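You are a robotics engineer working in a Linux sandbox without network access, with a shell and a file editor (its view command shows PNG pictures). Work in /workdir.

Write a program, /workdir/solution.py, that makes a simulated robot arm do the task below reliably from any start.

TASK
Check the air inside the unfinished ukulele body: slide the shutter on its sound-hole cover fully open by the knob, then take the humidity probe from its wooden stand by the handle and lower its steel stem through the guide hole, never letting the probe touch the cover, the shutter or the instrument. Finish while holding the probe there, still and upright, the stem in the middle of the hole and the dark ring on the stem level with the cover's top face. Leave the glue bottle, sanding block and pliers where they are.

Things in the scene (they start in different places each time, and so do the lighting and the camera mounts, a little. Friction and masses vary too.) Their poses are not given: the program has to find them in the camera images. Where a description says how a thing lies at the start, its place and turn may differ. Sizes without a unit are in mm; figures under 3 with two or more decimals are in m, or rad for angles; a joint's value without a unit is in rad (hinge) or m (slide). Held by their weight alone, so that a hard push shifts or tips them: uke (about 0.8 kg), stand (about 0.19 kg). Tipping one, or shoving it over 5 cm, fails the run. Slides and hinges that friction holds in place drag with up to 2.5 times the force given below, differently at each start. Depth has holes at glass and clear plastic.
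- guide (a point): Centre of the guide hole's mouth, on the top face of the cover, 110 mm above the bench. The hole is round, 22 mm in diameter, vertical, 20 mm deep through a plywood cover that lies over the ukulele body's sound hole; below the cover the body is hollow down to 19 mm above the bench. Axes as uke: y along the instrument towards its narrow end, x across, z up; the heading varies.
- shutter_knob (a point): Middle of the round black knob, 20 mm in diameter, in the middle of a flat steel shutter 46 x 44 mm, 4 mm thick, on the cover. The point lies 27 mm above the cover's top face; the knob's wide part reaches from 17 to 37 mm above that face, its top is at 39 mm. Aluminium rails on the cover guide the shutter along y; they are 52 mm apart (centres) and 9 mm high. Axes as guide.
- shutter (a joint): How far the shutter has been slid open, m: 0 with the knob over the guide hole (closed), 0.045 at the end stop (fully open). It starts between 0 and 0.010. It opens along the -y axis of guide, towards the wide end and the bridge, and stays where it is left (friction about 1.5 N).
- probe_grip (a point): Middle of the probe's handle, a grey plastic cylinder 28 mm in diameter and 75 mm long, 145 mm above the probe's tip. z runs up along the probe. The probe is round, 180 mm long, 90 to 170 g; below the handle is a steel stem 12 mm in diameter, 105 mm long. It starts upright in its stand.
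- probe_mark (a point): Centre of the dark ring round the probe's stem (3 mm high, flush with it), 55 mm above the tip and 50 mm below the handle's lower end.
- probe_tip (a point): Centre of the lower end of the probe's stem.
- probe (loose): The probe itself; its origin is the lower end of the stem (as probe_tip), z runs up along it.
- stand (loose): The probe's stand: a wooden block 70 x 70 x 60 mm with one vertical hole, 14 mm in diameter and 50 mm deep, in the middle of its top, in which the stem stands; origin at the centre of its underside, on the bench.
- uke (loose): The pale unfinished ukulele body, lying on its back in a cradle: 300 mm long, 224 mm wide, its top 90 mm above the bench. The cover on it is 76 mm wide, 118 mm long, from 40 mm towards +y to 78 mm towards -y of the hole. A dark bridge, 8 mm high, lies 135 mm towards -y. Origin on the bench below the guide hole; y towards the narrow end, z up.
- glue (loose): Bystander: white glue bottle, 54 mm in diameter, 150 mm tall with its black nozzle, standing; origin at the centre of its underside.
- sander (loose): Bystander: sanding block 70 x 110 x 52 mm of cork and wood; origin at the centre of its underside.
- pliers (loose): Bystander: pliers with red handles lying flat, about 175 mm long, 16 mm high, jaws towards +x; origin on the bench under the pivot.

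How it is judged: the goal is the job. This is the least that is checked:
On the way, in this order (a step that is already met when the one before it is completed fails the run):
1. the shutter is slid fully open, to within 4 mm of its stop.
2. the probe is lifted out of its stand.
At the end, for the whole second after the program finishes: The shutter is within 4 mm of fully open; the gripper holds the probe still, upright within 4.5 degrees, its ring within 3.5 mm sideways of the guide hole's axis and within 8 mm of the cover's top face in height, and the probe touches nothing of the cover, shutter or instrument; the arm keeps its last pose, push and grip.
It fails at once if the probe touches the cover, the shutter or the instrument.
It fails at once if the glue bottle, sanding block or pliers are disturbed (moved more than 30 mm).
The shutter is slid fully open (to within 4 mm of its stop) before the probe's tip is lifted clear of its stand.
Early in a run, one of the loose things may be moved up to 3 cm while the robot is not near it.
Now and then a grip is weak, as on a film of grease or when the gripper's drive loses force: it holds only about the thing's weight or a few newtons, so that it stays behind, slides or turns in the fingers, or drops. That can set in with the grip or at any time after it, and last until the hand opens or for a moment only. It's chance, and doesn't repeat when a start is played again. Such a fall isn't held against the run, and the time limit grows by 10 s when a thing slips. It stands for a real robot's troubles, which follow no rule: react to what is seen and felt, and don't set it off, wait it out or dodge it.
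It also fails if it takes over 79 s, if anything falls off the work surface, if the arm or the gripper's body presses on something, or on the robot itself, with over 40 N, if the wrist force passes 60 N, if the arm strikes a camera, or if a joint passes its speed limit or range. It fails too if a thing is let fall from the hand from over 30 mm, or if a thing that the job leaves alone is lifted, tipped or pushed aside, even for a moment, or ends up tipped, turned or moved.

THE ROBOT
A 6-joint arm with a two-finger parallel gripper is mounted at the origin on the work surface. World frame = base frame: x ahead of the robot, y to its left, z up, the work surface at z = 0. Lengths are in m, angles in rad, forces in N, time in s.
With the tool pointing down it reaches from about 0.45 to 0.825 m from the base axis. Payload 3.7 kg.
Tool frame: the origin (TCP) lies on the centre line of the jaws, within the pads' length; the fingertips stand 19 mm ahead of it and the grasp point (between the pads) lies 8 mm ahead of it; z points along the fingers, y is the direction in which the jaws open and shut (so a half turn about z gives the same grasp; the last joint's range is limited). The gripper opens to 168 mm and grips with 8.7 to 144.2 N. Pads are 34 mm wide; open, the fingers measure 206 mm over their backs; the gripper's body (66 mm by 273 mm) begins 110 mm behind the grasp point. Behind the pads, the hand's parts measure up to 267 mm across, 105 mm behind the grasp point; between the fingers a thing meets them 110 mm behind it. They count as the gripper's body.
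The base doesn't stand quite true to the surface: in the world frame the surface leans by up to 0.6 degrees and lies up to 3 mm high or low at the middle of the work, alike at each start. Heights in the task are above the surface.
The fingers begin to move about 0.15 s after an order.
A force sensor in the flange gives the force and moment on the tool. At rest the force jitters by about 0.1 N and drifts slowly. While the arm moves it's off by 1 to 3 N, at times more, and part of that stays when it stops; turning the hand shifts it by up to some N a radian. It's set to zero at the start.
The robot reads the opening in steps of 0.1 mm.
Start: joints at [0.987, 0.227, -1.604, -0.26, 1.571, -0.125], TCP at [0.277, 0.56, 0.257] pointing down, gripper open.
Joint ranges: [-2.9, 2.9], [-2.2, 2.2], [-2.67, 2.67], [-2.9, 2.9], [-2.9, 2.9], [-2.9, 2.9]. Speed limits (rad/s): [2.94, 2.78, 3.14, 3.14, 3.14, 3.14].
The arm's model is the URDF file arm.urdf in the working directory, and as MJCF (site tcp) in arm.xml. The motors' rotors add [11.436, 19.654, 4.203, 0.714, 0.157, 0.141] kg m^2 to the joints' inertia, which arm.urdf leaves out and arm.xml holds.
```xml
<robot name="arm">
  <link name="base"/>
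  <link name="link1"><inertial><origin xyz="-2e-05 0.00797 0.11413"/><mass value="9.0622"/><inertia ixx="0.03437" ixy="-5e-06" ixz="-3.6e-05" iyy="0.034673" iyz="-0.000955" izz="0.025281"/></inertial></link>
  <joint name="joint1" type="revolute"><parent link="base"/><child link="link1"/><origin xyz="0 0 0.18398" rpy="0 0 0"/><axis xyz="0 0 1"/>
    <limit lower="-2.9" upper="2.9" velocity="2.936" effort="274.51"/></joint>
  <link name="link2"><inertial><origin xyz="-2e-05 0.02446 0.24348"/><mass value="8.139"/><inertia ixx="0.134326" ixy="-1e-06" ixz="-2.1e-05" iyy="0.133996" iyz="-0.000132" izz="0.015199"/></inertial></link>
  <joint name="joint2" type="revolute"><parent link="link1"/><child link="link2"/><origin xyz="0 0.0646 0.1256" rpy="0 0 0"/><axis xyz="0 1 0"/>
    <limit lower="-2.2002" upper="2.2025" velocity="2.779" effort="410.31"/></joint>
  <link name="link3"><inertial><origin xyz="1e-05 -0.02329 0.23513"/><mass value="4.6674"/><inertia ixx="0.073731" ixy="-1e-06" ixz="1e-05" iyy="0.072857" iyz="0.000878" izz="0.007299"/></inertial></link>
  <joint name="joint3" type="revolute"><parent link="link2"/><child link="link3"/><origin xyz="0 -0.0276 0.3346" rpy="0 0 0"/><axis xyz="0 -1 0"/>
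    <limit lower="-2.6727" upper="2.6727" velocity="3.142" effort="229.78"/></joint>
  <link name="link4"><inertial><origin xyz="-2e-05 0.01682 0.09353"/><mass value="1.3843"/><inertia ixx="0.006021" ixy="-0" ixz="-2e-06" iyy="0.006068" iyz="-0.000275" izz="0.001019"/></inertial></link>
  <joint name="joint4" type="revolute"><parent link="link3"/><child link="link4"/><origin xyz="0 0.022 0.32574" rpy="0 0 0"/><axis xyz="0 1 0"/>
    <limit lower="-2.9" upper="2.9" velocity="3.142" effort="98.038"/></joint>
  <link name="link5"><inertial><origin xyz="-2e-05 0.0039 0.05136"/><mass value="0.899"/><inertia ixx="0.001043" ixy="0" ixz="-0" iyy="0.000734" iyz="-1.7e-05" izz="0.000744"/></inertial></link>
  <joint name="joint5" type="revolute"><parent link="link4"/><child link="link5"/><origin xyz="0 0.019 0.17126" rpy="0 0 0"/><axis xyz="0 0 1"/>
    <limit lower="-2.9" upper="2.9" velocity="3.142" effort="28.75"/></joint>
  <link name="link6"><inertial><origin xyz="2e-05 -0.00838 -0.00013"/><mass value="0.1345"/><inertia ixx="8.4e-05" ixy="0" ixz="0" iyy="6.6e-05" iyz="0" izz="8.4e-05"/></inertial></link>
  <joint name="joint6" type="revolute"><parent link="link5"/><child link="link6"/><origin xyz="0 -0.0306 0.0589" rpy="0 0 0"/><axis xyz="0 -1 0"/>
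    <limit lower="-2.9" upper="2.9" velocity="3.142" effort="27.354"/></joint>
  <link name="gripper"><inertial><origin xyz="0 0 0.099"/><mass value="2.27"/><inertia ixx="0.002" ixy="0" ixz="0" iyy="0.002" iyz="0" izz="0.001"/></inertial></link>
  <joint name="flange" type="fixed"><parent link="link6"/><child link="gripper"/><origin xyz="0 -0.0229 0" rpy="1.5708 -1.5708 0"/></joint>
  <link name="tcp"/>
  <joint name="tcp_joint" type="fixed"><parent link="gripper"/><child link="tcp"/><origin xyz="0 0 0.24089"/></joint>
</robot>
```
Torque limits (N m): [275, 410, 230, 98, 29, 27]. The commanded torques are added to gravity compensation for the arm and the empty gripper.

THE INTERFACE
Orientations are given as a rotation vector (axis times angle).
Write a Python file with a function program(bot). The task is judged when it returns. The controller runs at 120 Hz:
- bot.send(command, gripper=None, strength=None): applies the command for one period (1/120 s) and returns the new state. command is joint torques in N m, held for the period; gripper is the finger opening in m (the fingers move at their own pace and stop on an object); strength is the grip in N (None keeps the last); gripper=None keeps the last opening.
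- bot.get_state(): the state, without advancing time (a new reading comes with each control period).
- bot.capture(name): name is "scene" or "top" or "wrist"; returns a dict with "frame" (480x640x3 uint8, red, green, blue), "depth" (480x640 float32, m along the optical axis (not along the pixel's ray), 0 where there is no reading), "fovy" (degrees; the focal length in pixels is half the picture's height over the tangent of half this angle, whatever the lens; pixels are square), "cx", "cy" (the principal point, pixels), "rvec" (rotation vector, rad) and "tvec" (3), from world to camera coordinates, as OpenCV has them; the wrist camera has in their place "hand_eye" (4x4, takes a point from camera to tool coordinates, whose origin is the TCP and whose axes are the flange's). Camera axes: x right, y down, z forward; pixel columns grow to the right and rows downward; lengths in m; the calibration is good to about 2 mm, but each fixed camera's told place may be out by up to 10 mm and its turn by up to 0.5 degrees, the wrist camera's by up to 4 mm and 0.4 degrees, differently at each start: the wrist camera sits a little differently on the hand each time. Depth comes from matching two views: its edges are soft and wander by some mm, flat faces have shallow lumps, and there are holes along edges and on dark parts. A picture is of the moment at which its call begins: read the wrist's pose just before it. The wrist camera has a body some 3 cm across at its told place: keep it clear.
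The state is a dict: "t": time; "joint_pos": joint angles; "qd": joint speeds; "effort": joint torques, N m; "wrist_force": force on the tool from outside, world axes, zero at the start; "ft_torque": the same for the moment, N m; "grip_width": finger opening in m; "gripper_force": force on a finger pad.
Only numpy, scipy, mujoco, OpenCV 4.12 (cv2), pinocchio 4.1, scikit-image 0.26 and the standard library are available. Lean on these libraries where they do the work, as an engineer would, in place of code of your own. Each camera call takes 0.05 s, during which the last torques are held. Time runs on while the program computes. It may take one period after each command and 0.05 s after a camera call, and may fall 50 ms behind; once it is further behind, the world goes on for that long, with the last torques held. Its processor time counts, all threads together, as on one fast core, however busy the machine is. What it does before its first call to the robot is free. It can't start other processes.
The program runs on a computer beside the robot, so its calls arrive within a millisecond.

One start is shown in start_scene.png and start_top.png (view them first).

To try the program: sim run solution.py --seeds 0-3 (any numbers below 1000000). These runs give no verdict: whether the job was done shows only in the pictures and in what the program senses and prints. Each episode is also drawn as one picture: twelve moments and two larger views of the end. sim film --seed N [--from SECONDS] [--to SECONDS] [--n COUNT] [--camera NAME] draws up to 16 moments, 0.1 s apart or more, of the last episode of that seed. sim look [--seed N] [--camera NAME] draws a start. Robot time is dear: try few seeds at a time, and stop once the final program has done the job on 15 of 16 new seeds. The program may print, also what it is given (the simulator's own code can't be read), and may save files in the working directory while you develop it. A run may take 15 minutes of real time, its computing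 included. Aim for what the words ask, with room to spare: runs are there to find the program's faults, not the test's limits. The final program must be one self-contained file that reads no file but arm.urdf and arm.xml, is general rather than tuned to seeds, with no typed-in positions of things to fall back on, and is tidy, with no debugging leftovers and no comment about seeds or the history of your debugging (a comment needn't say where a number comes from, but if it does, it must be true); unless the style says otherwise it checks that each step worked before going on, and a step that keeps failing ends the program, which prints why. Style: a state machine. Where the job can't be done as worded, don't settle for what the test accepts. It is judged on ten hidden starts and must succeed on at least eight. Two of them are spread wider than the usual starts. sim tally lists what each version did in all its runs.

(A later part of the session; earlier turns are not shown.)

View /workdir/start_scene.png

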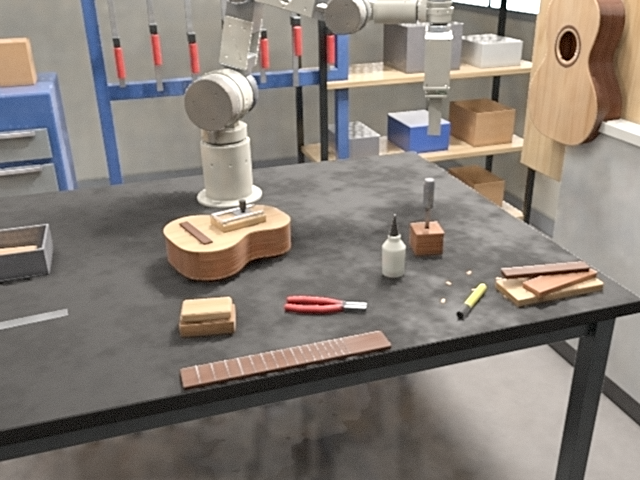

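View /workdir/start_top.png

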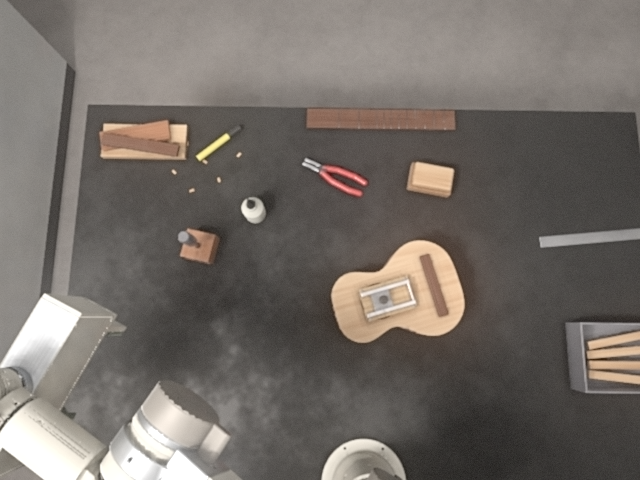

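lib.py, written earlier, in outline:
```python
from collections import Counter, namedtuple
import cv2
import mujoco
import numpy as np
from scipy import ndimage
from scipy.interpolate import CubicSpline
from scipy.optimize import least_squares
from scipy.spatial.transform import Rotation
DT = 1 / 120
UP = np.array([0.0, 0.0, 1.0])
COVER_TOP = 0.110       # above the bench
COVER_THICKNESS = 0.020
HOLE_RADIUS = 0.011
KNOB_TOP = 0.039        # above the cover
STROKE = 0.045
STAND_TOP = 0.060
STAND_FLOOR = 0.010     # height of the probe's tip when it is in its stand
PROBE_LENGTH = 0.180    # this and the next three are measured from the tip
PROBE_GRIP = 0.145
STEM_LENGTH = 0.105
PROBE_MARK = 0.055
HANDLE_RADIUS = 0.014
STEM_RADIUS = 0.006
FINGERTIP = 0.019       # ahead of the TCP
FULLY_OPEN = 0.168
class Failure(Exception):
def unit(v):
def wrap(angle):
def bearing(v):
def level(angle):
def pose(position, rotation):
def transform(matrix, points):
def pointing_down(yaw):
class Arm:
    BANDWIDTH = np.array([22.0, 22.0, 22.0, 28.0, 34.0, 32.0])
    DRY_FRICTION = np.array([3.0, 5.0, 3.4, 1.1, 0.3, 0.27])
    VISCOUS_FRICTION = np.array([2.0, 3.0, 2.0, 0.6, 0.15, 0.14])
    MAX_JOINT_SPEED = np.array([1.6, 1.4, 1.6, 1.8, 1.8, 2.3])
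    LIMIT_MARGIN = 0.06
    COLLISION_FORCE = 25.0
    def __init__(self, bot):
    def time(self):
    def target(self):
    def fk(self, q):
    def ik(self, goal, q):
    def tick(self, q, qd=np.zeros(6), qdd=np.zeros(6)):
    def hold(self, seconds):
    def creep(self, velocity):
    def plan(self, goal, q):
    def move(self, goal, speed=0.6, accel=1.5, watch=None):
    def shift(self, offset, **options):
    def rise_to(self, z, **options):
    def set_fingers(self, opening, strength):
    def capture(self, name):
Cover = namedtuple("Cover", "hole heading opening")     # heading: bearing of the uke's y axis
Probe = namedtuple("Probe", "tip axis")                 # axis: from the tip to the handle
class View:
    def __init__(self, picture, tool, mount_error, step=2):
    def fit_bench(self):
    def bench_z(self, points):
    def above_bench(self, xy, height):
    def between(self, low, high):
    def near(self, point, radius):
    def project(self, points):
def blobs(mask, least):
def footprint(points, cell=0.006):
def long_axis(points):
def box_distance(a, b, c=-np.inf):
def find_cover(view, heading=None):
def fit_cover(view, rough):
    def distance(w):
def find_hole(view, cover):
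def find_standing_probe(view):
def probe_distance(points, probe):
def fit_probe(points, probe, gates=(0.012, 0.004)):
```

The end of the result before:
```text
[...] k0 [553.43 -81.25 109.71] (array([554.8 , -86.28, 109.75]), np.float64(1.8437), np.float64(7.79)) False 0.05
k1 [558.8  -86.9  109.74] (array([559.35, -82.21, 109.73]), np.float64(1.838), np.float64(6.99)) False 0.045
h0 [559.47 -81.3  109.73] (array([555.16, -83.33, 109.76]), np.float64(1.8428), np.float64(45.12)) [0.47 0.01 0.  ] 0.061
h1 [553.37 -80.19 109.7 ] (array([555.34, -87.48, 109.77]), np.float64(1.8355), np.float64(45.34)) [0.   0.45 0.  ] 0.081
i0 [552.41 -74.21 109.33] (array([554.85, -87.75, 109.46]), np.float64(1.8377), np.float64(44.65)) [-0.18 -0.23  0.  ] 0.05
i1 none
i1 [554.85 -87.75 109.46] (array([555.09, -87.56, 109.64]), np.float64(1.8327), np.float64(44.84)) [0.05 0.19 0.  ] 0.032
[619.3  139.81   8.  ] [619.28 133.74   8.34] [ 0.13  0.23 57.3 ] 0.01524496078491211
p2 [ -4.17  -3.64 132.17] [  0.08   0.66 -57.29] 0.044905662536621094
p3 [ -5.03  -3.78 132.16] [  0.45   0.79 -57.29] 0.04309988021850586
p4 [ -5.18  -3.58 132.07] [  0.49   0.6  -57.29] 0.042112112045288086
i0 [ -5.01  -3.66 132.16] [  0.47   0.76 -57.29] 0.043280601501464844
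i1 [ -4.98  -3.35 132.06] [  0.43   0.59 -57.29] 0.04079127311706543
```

```bash
cd /workdir; cat > p_job.py <<'E'
# --------------------------------------------------------------------- state machine

def holding(probe, held, yaw):
    """The tool pose that puts a probe, lying at held in the tool frame, at probe in the world."""
    upright = Rotation.align_vectors([-UP], [held.axis])[0].as_matrix()
    lean = Rotation.align_vectors([probe.axis], [UP])[0].as_matrix()
    rotation = lean @ pointing_down(yaw) @ upright
    return pose(probe.tip - rotation @ held.tip, rotation)


class Job:
    LOOK_HEIGHT = 0.245
    CARRY_HEIGHT = 0.180
    TOP_GRASP = Probe(np.array([0, 0, STEM_LENGTH + FINGERTIP + 0.006]), -UP)
    MAX_VISITS = 5

    def __init__(self, bot):
        self.arm = Arm(bot)
        self.mount_error = np.zeros(3)
        self.cover = self.probe = self.held = self.gripped = None
        self.floor = 0.0
        self.next_check = 0.0

    def run(self):
        state, visits = self.survey, Counter()
        while state is not None:
            visits[state.__name__] += 1
            if visits[state.__name__] > self.MAX_VISITS:
                raise Failure(f"step '{state.__name__}' keeps failing")
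            print(f"{self.arm.time:5.1f} s  {state.__name__}")
            state = state()

    def look(self, camera="wrist"):
        self.arm.hold(0.15)
        step = 2 if camera == "wrist" else 1
        return View(*self.arm.capture(camera), self.mount_error, step).fit_bench()

    def hover(self, point, yaw):
        self.arm.rise_to(self.LOOK_HEIGHT - 0.02)
        self.arm.move(pose(np.r_[point[:2], self.LOOK_HEIGHT], pointing_down(yaw)))

    def side_yaw(self):
        yaw = self.cover.heading - np.pi / 2
        return yaw if np.cos(yaw - bearing(self.cover.hole)) > 0 else yaw + np.pi

    def measure_cover(self):
        for _ in range(3):
            view = self.look()
            cover = fit_cover(view, find_cover(view, self.cover.heading) or self.cover)
            if cover:
                hole = find_hole(view, cover)
                return cover if hole is None else cover._replace(hole=hole)
        raise Failure("the cover cannot be made out in the wrist camera")

    def track_probe(self):
        picture, tool = self.arm.capture("wrist")
        view = View(picture, np.eye(4), self.mount_error)
        points = view.points[view.valid & (np.abs(view.points[..., 1]) < 0.011)]
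        points = points[(points[:, 2] > -0.085) & (transform(tool, points)[:, 2] > self.floor)]
        distance, along = probe_distance(points, self.held)
        if (distance < 0.015).sum() < 50:
            return None
        slide = np.percentile(along[distance < 0.015], 98) - PROBE_LENGTH
        held = fit_probe(points, self.held._replace(tip=self.held.tip + slide * self.held.axis), (0.008,))
        self.held = held or self.held
        return held

    def slipping(self):
        if self.arm.state["grip_width"] < 0.02:
            return True
        if self.arm.time < self.next_check:
            return False
        held = self.track_probe()
        self.next_check = self.arm.time + 0.15
        return held is None or np.linalg.norm(held.tip - self.gripped.tip) > 0.003

    def survey(self):
        for camera in ("top", "scene"):
            view = self.look(camera)
            self.cover = self.cover or find_cover(view)
            self.probe = self.probe or find_standing_probe(view)
            if self.cover and self.probe:
                return self.calibrate
        return self.survey

    def calibrate(self):
        self.mount_error = np.zeros(3)
        covers = []
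        for side in (1, -1):
            self.hover(self.cover.hole - 0.01 * level(self.cover.heading), bearing(self.cover.hole) + side * np.pi / 2)
            self.cover = self.measure_cover()
            covers.append(self.cover)
        first, second = covers
        error = (second.hole - first.hole) / 2 * [1, 1, 0]
        if np.linalg.norm(error) > 0.009:
            return self.calibrate
        self.mount_error = error @ self.arm.target[:3, :3]
        self.cover = Cover(second.hole - error, first.heading + wrap(second.heading - first.heading) / 2,
                           (first.opening + second.opening) / 2)
        print("mount", self.mount_error * 1e3, self.cover)
        return self.grip_knob

    def grip_knob(self):
        arm, cover = self.arm, self.cover
        knob = cover.hole - cover.opening * level(cover.heading)
        arm.opening = 0.05
        self.hover(knob, self.side_yaw())
        arm.move(pose(knob + (0.018 + FINGERTIP) * UP, arm.target[:3, :3]), speed=0.2)
        arm.hold(0.2)
        self.unloaded = arm.force.copy()
        width = arm.set_fingers(0.0, 15.0)
        return self.slide_shutter if abs(width - 0.020) < 0.004 else self.release_knob

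    def slide_shutter(self):
        arm, direction = self.arm, -level(self.cover.heading)
        start, remaining = arm.target[:3, 3], STROKE - self.cover.opening
        speed, drag = 0.0, []
        while True:
            to_go = remaining - (arm.target[:3, 3] - start) @ direction
            force = arm.force - self.unloaded
            resistance = -force @ direction
            if to_go > 0.004:
                drag.append(resistance)
            limit = np.median(drag) + 3.5 if drag else 8.0
            if to_go < -0.0015 or resistance > (limit if to_go < 0.004 else 14.0):
                break
            speed = min(speed + 0.1 * DT, np.clip(3 * (to_go - 0.001), 0.004, 0.03))
            sideways = force + resistance * direction
            arm.creep(speed * direction + 0.0003 * np.clip(sideways, -10, 10))
        print("slide", to_go, limit, resistance, force)
        return self.release_knob

    def release_knob(self):
        self.arm.set_fingers(0.045, 15.0)
        return self.check_shutter

    def check_shutter(self):
        self.arm.shift(0.035 * UP)
        self.arm.opening = 0.11
        self.arm.move(pose(np.r_[self.cover.hole[:2], self.LOOK_HEIGHT - 0.02], self.arm.target[:3, :3]))
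        before = self.cover
        self.cover = self.measure_cover()
        print("shutter", self.cover.opening, (self.cover.hole - before.hole) * 1e3)
        return self.locate_probe if self.cover.opening > STROKE - 0.002 else self.grip_knob

    def locate_probe(self):
        self.arm.opening = 0.08
        self.hover(self.probe.tip, bearing(self.probe.tip))
        view = self.look()
        rough = find_standing_probe(view)
        probe = rough and fit_probe(view.points[view.height > STAND_TOP + 0.006], rough)
        if not probe:
            return self.locate_probe
        print("probe", probe)
        self.probe = probe
        self.floor = view.bench_z(probe.tip) + STAND_TOP + 0.006
        return self.grip_probe

    def grip_probe(self):
        arm, probe = self.arm, self.probe
        arm.opening = 0.05
        goal = holding(probe, self.TOP_GRASP, bearing(probe.tip))
        arm.move(pose(goal[:3, 3] + 0.095 * probe.axis, goal[:3, :3]))
        arm.move(goal, speed=0.2)
        width = arm.set_fingers(0.0, 50.0)
        self.held = self.TOP_GRASP
        self.gripped = self.track_probe()
        print("grip", width, self.gripped)
        if abs(width - 2 * HANDLE_RADIUS) > 0.003 or not self.gripped:
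            return self.release_probe
        return self.lift_probe

    def release_probe(self):
        self.arm.set_fingers(0.05, 50.0)
        return self.locate_probe

    def lift_probe(self):
        arm = self.arm
        if not arm.shift(0.065 * self.probe.axis, speed=0.12, watch=self.slipping):
            return self.slipped
        self.gripped = self.held
        tip = transform(arm.target, self.held.tip)
        goal = holding(Probe(np.r_[tip[:2], self.CARRY_HEIGHT], UP), self.held, bearing(tip))
        return self.carry_probe if arm.move(goal, speed=0.3, accel=1.0, watch=self.slipping) else self.slipped

    def carry_probe(self):
        self.floor = self.cover.hole[2] + 0.012
        goal = holding(Probe(np.r_[self.cover.hole[:2], self.CARRY_HEIGHT], UP), self.held, bearing(self.cover.hole))
        return self.aim_probe if self.arm.move(goal, speed=0.5, accel=1.0, watch=self.slipping) else self.slipped

    def aim_probe(self):
        before = self.cover
        self.cover = self.measure_cover()
        print("cover", self.cover.opening, (self.cover.hole - before.hole) * 1e3)
        self.next_check = 0
        if self.slipping():
            return self.slipped
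        print("held", self.held)
        self.gripped = self.held
        goal = holding(Probe(self.cover.hole + 0.02 * UP, UP), self.held, bearing(self.cover.hole))
        return self.insert_probe if self.arm.move(goal, speed=0.15, watch=self.slipping) else self.slipped

    def insert_probe(self):
        goal = holding(Probe(self.cover.hole - PROBE_MARK * UP, UP), self.gripped, bearing(self.cover.hole))
        return self.confirm if self.arm.move(goal, speed=0.1, watch=self.slipping) else self.slipped

    def confirm(self):
        self.arm.hold(0.3)
        self.next_check = 0
        if self.slipping():
            return self.slipped
        tool = self.arm.fk(self.arm.state["joint_pos"])
        print("final", (transform(tool, self.held.tip + PROBE_MARK * self.held.axis) - self.cover.hole) * 1e3)
        self.arm.hold(0.2)

    def slipped(self):
        for i in range(25):
            h = self.track_probe()
            print(self.arm.time, h, self.arm.state["grip_width"], self.arm.state["gripper_force"])
            self.arm.hold(0.05)


def program(bot):
    try:
        Job(bot).run()
    except Failure as failure:
        print(f"Stopped: {failure}")
E
cat > p_dev.py <<'E'


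import pickle as _pk, time as _tm
np.set_printoptions(precision=4, suppress=True, linewidth=200)
class _Rec:
    def __init__(s, bot): s.b=bot; s.log=[]; s.caps=[]; s.get_state=bot.get_state
    def send(s, tau, g=None, f=None):
        st=s.b.send(tau,g,f); a=s.job.arm
        s.log.append(np.r_[st['t'],a.q,st['joint_pos'],st['wrist_force'],st['grip_width'],st['gripper_force'],a.integral]); return st
    def capture(s,n):
        st=s.b.get_state(); c=s.b.capture(n); s.caps.append((st['t'],n,c,s.job.arm.fk(st['joint_pos']),s.job.held)); return c
def program(bot):
    r=_Rec(bot); j=r.job=globals().get('DevJob',Job)(r)
    try: j.run()
    except Failure as f: print('Stopped:',f)
    finally:
        import threading
        key='%.0f'%(r.caps[0][2]['fovy']*1e4); print('key',key)
        keep=r.caps if globals().get('KEEP') else r.caps[:7]+r.caps[-3:]
        _pk.dump(dict(log=np.array(r.log),caps=keep,mount=j.mount_error),open('d/r%s.pkl'%key,'wb'))
E
cat > mk.sh <<'E'
cat p_head.py p_arm.py p_vis.py p_job.py > solution.py; cat solution.py p_dev.py > dev.py
E
sh mk.sh; sim run dev.py --seeds 2-3
```

```text
seed 2: ran (23.4 s, 0.1 s of it while the program computed)
  peaks (forces smoothed over 0.04 s; joint_speed as a share of its limit): {'wrist_N': 7.42, 'joint_speed': 0.73}
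  printed:
      0.0 s  survey
      0.2 s  calibrate
    mount [-2.3808  1.5256  0.    ] Cover(hole=array([ 0.5874, -0.0696,  0.1094]), heading=np.float64(1.27771751629654), opening=np.float64(0.009381681525943146))
      5.4 s  grip_knob
      8.2 s  slide_shutter
    slide -0.0007480454623106578 6.862589253334308 6.8762341623603325 [0.8936 6.9129 1.8537]
     10.6 s  release_knob
     11.2 s  check_shutter
    shutter 0.04466609140817048 [ 0.4078 -0.4744 -0.041 ]
     12.3 s  locate_probe
    probe Probe(tip=array([0.533 , 0.3802, 0.0063]), axis=array([-0.0032,  0.0043,  1.    ]))
     13.9 s  grip_probe
    grip 0.027120000000000002 Probe(tip=array([-0.0001,  0.0002,  0.1301]), axis=array([-0.    , -0.0019, -1.    ]))
     15.6 s  lift_probe
     17.5 s  carry_probe
     19.2 s  aim_probe
    cover 0.045477213344774226 [-0.6865  0.2521  0.014 ]
    held Probe(tip=array([-0.0005, -0.0001,  0.1301]), axis=array([ 0.0022, -0.0001, -1.    ]))
     20.1 s  insert_probe
     21.6 s  confirm
    final [ 0.1861 -0.4215  0.1759]
    key 529872
seed 3: ran (23.58 s, 0.23 s of it while the program computed)
  peaks (forces smoothed over 0.04 s; joint_speed as a share of its limit): {'wrist_N': 7.92, 'joint_speed': 0.73}
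  printed:
      0.0 s  survey
      0.3 s  calibrate
    mount [ 0.2663 -0.243   0.    ] Cover(hole=array([ 0.5973, -0.2022,  0.1128]), heading=np.float64(1.6011714361891582), opening=np.float64(0.0057042103938026185))
      5.8 s  grip_knob
      9.0 s  slide_shutter
    slide -0.00035796972880397515 7.5690940565117355 7.671157332167227 [-0.7551  7.6518  2.6777]
     11.4 s  release_knob
     12.0 s  check_shutter
    shutter 0.04529734474930148 [ 0.7024 -0.4245 -0.0379]
     13.1 s  locate_probe
    probe Probe(tip=array([0.5974, 0.1382, 0.0103]), axis=array([-0.0042,  0.0039,  1.    ]))
     14.5 s  grip_probe
    grip 0.027120000000000002 Probe(tip=array([-0.0009,  0.0002,  0.1302]), axis=array([ 0.009 ,  0.0046, -0.9999]))
     16.2 s  lift_probe
     18.0 s  carry_probe
     19.5 s  aim_probe
    cover 0.04522032463093761 [-1.6593  1.5899  0.0992]
    held Probe(tip=array([-0.001 ,  0.0001,  0.1303]), axis=array([ 0.0102,  0.0055, -0.9999]))
     20.3 s  insert_probe
     21.7 s  confirm
    final [ 0.4069 -0.3999  0.1887]
    key 529872
seed 2 drawn, picture: /workdir/pics/film_6_2.png
seed 3 drawn, picture: /workdir/pics/film_6_3.png
2 run
```

View /workdir/pics/film_6_3.png

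```bash
cd /workdir; cat > t6.py <<'E'
from lib import *
import pickle,sys
np.set_printoptions(precision=2,suppress=True,linewidth=200)
o=pickle.load(open(sys.argv[1],'rb'))
class B:
    def get_state(s):return dict(joint_pos=np.zeros(6),wrist_force=np.zeros(3))
a=Arm(B());L=o['log']
for l in L[L[:,0]>float(sys.argv[2])][::12]:
    T0,T1=a.fk(l[1:7]),a.fk(l[7:13]);p=np.array([0,0,.13])
    print('%.2f'%l[0],T0[:3,3]*1e3,(transform(T1,p)-transform(T0,p))*1e3,l[13:16])
cv2.imwrite('m.png',cv2.resize(o['caps'][-1][2]['frame'][200:340,230:370,::-1],None,fx=6,fy=6,interpolation=cv2.INTER_CUBIC))
E
python t6.py d/r529872.pkl 16
```

View /workdir/m.png

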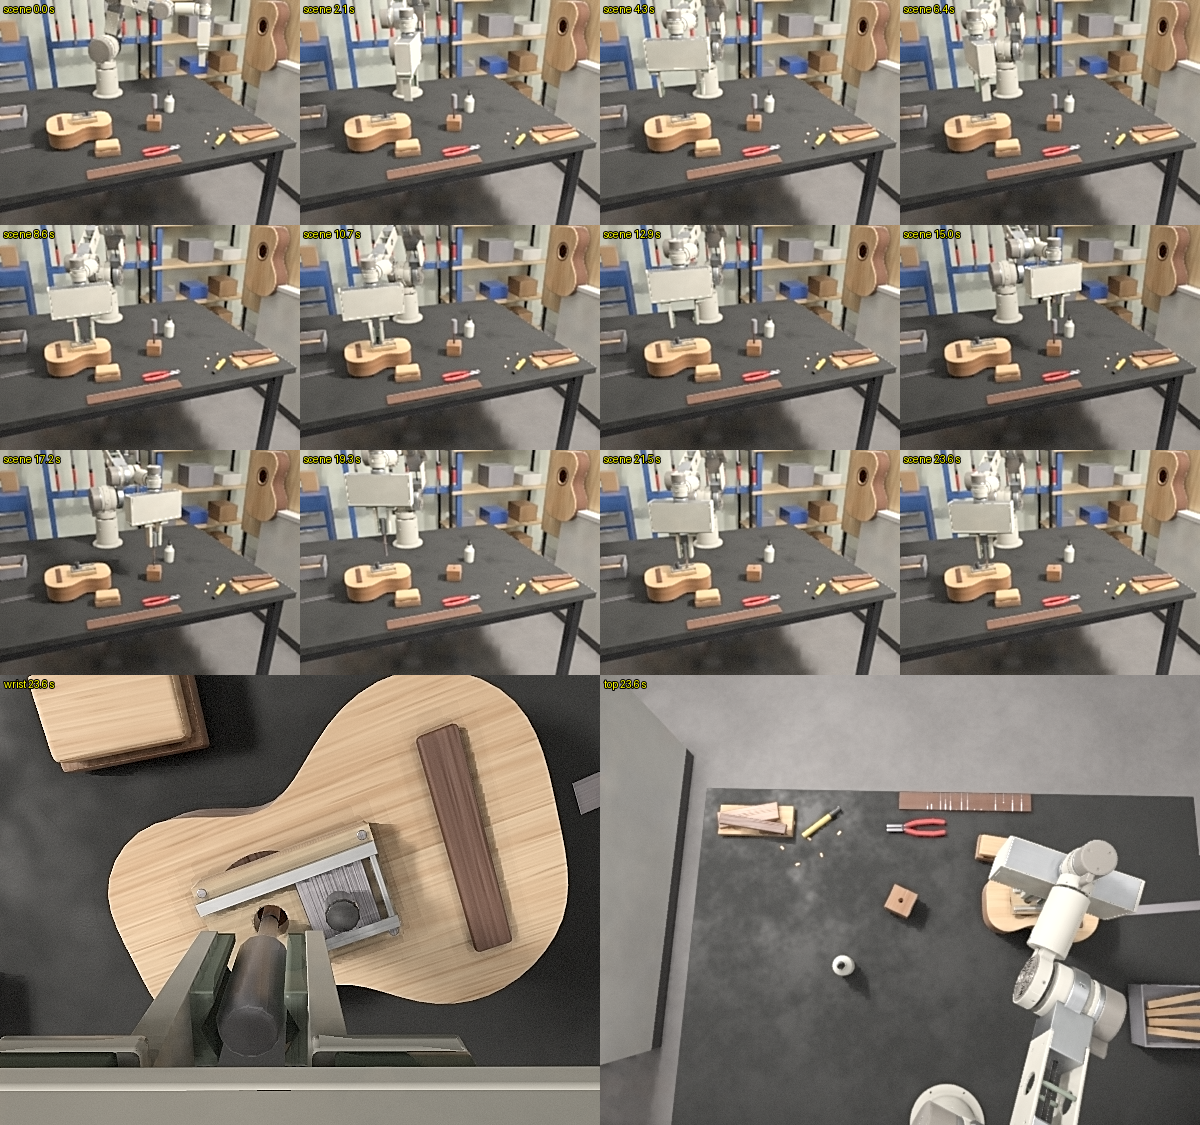

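```text
Traceback (most recent call last):
  File "/workdir/t6.py", line 4, in <module>
    o=pickle.load(open(sys.argv[1],'rb'))
ModuleNotFoundError: No module named 'program'
```

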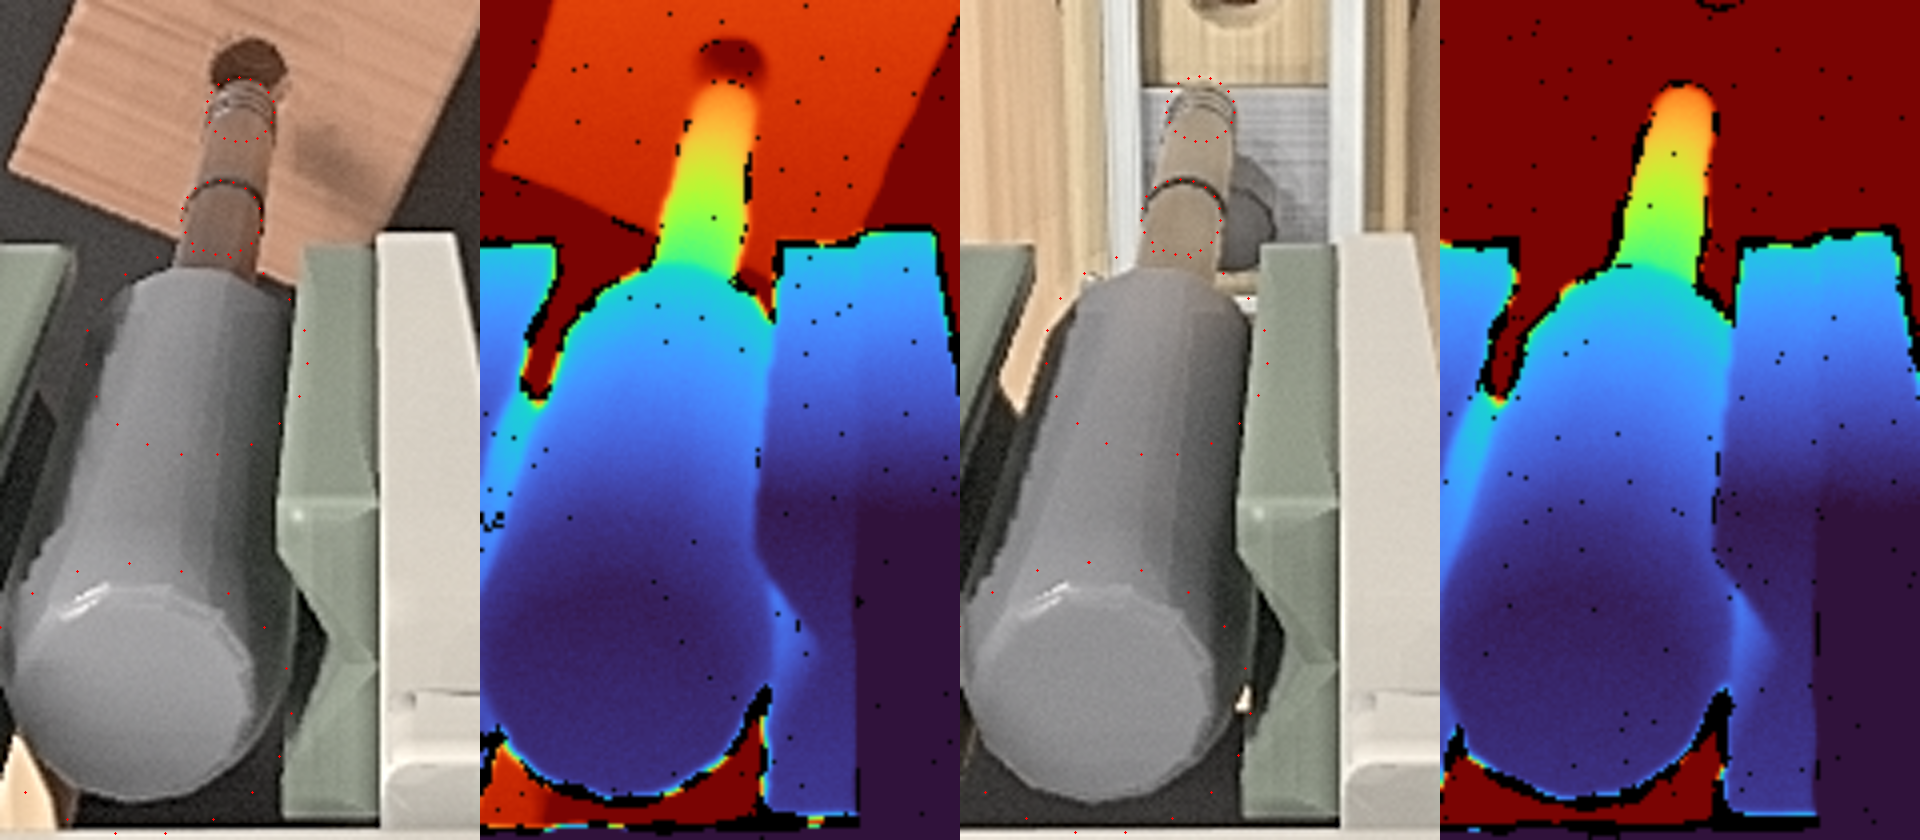

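```bash
cd /workdir; sed -i "s/^import pickle,sys/import pickle,sys,lib;sys.modules['program']=lib/" t6.py; python t6.py d/r529872.pkl 16
cat > t7.py <<'E'
from lib import *
import pickle,sys,lib;sys.modules['program']=lib
np.set_printoptions(precision=2,suppress=True,linewidth=200)
o=pickle.load(open(sys.argv[1],'rb'));ims=[]
for t,n,c,T,h in o['caps']:
    if n!='wrist':continue
    v=View(c,T,o['mount']).fit_bench();r=find_cover(v,1.6)
    k=r and fit_cover(v,r)
    if k:
        h=find_hole(v,k);print(t,T[2,3],k.hole*1e3,h is not None and (h-k.hole)*1e3,v.bench*1e3);p=v.project(k.hole).astype(int);ims.append(cv2.resize(c['frame'][p[1]-40:p[1]+40,p[0]-40:p[0]+40,::-1],None,fx=4,fy=4))
cv2.imwrite('m2.png',np.hstack(ims))
E
python t7.py d/r529872.pkl
```

View /workdir/m.png

View /workdir/m2.png

```text
16.01 [532.59 380.86 151.86] [-0.11 -0.19  0.62] [-0.63 -1.52 -2.1 ]
16.16 [532.53 380.94 168.85] [ 0.06 -0.2   0.97] [-1.05 -0.9  -1.84]
16.31 [532.48 381.01 185.82] [ 0.12 -0.27  0.8 ] [-0.59 -0.41 -0.1 ]
16.41 [532.45 381.05 194.33] [ 0.18 -0.29  0.5 ] [-0.28 -1.05 -0.68]
16.56 [532.43 381.07 200.64] [ 0.15 -0.23  0.06] [-0.58 -0.92 -0.68]
16.71 [532.43 381.08 201.29] [ 0.04 -0.16 -0.17] [-0.77 -0.81 -1.71]
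16.81 [532.43 381.07 202.69] [-0.05 -0.21  0.12] [-0.44 -1.36 -3.97]
16.96 [532.47 381.   219.65] [ 0.03 -0.16  1.63] [-0.13 -0.11 -3.95]
17.11 [532.56 380.85 254.28] [-0.   -0.02  2.54] [-0.9  -0.06 -1.92]
17.21 [532.62 380.75 279.09] [ 0.13 -0.05  2.11] [-1.45 -0.29 -0.55]
17.36 [532.68 380.64 304.51] [ 0.18 -0.08  0.88] [-0.67 -0.23  1.2 ]
17.51 [532.7  380.62 310.23] [-0.02 -0.28 -0.45] [-0.41 -1.18 -3.  ]
17.61 [532.95 380.15 310.23] [ 0.15 -0.29 -0.27] [-0.94  0.15 -1.47]
17.76 [537.4  371.68 310.23] [ 0.39 -1.03  0.04] [-2.14  1.   -1.75]
17.91 [549.82 346.25 310.22] [ 0.9  -2.04  0.  ] [-2.2   0.96 -0.46]
18.01 [561.97 318.2  310.22] [ 1.12 -2.78  0.02] [-1.94  0.57 -0.45]
18.16 [582.18 260.53 310.22] [ 1.13 -3.71  0.06] [ 0.72  0.03 -1.33]
18.31 [598.91 189.28 310.21] [ 0.76 -4.24  0.04] [ 1.09  0.16 -0.34]
18.41 [605.59 138.59 310.21] [ 0.38 -4.23  0.02] [ 0.08 -0.63 -1.3 ]
18.56 [607.77  65.48 310.2 ] [-0.13 -3.9   0.01] [-0.57 -1.29 -1.65]
18.71 [602.78   4.17 310.2 ] [-0.45 -3.06 -0.02] [-1.47 -2.87 -1.02]
18.81 [597.8  -26.9  310.19] [-0.46 -2.23 -0.03] [-1.22 -3.06 -0.83]
18.96 [591.36 -56.89 310.19] [-0.41 -1.12 -0.05] [-2.03 -1.98 -1.26]
19.11 [588.34 -68.81 310.19] [-0.31 -0.12 -0.12] [-1.74 -1.87 -1.07]
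19.21 [587.99 -70.14 310.19] [-0.19  0.09 -0.08] [-2.05 -0.64 -1.47]
19.31 [587.99 -70.15 310.19] [-0.18  0.1  -0.07] [-1.78 -0.47 -1.33]
19.51 [587.99 -70.15 310.18] [ 0.23 -0.01  0.17] [-1.92 -0.47 -0.95]
19.61 [587.96 -70.14 307.83] [ 0.34 -0.01 -0.22] [-2.03 -1.54  0.84]
19.76 [587.75 -70.08 292.24] [ 0.1   0.23 -1.34] [-1.85 -1.73  0.3 ]
19.91 [587.46 -69.99 270.83] [ 0.06  0.26 -1.34] [-2.36 -1.26 -4.34]
20.01 [587.33 -69.96 261.88] [ 0.1   0.31 -0.44] [-2.32 -1.94 -2.77]
20.16 [587.3  -69.95 259.51] [0.31 0.27 0.47] [-2.15 -1.4  -0.62]
20.31 [587.3  -69.95 258.47] [ 0.18  0.13 -0.05] [-1.84 -1.44 -0.29]
20.41 [587.3  -69.95 255.74] [ 0.03  0.2  -0.45] [-1.75 -1.31 -0.67]
20.56 [587.3  -69.95 247.64] [ 0.02  0.12 -0.7 ] [-1.69 -0.81 -0.29]
20.71 [587.3  -69.95 235.31] [ 0.05  0.12 -0.78] [-1.13 -0.59 -0.94]
20.81 [587.3  -69.95 225.65] [ 0.    0.01 -0.85] [-2.45 -1.13 -0.99]
20.96 [587.3  -69.95 210.85] [-0.    0.02 -0.84] [-1.17 -1.89 -0.87]
21.11 [587.3  -69.95 198.02] [ 0.01  0.04 -0.63] [-2.11 -0.87 -1.07]
21.21 [587.3  -69.95 191.61] [-0.01  0.05 -0.44] [-2.39 -1.14 -0.93]
21.36 [587.3  -69.95 186.  ] [-0.01  0.   -0.15] [-2.25 -1.23 -0.92]
21.51 [587.3  -69.95 184.53] [ 0.03 -0.04  0.12] [-1.94 -1.16 -0.97]
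21.61 [587.3  -69.95 184.51] [ 0.03 -0.04  0.13] [-1.83 -1.14 -1.24]
21.71 [587.3  -69.95 184.51] [ 0.03 -0.03  0.13] [-1.39 -1.02 -0.87]
21.81 [587.3  -69.95 184.51] [ 0.03 -0.04  0.13] [-2.04 -0.84 -1.09]
21.96 [587.3  -69.95 184.51] [ 0.03 -0.03  0.13] [-1.82 -1.21 -0.92]
22.06 [587.3  -69.95 184.51] [ 0.03 -0.03  0.13] [-1.66 -1.27 -1.26]
2.5833 0.24498453549342436 [587.38 -69.57 109.44] False [ 0.62 -7.92 -1.47]
5.3583 0.2449242537411143 [587.35 -69.58 109.43] False [-3.91 -6.23  1.29]
12.2583 0.22482701493600385 [586.94 -69.99 109.39] [ 0.82 -0.06  0.  ] [-2.78 -8.85  0.4 ]
21.2333 0.1899514554656401 [587.19 -69.81 109.38] [1.18 0.2  0.  ] [-2.71 -9.16  0.32]
21.4333 0.1848419138871067 [587.22 -69.81 109.38] [ 0.76 -0.13  0.  ] [-2.49 -8.91  0.22]
21.85 0.1846420228001878 [587.22 -69.94 109.37] [ 0.71 -0.    0.  ] [-2.58 -8.9   0.26]
```

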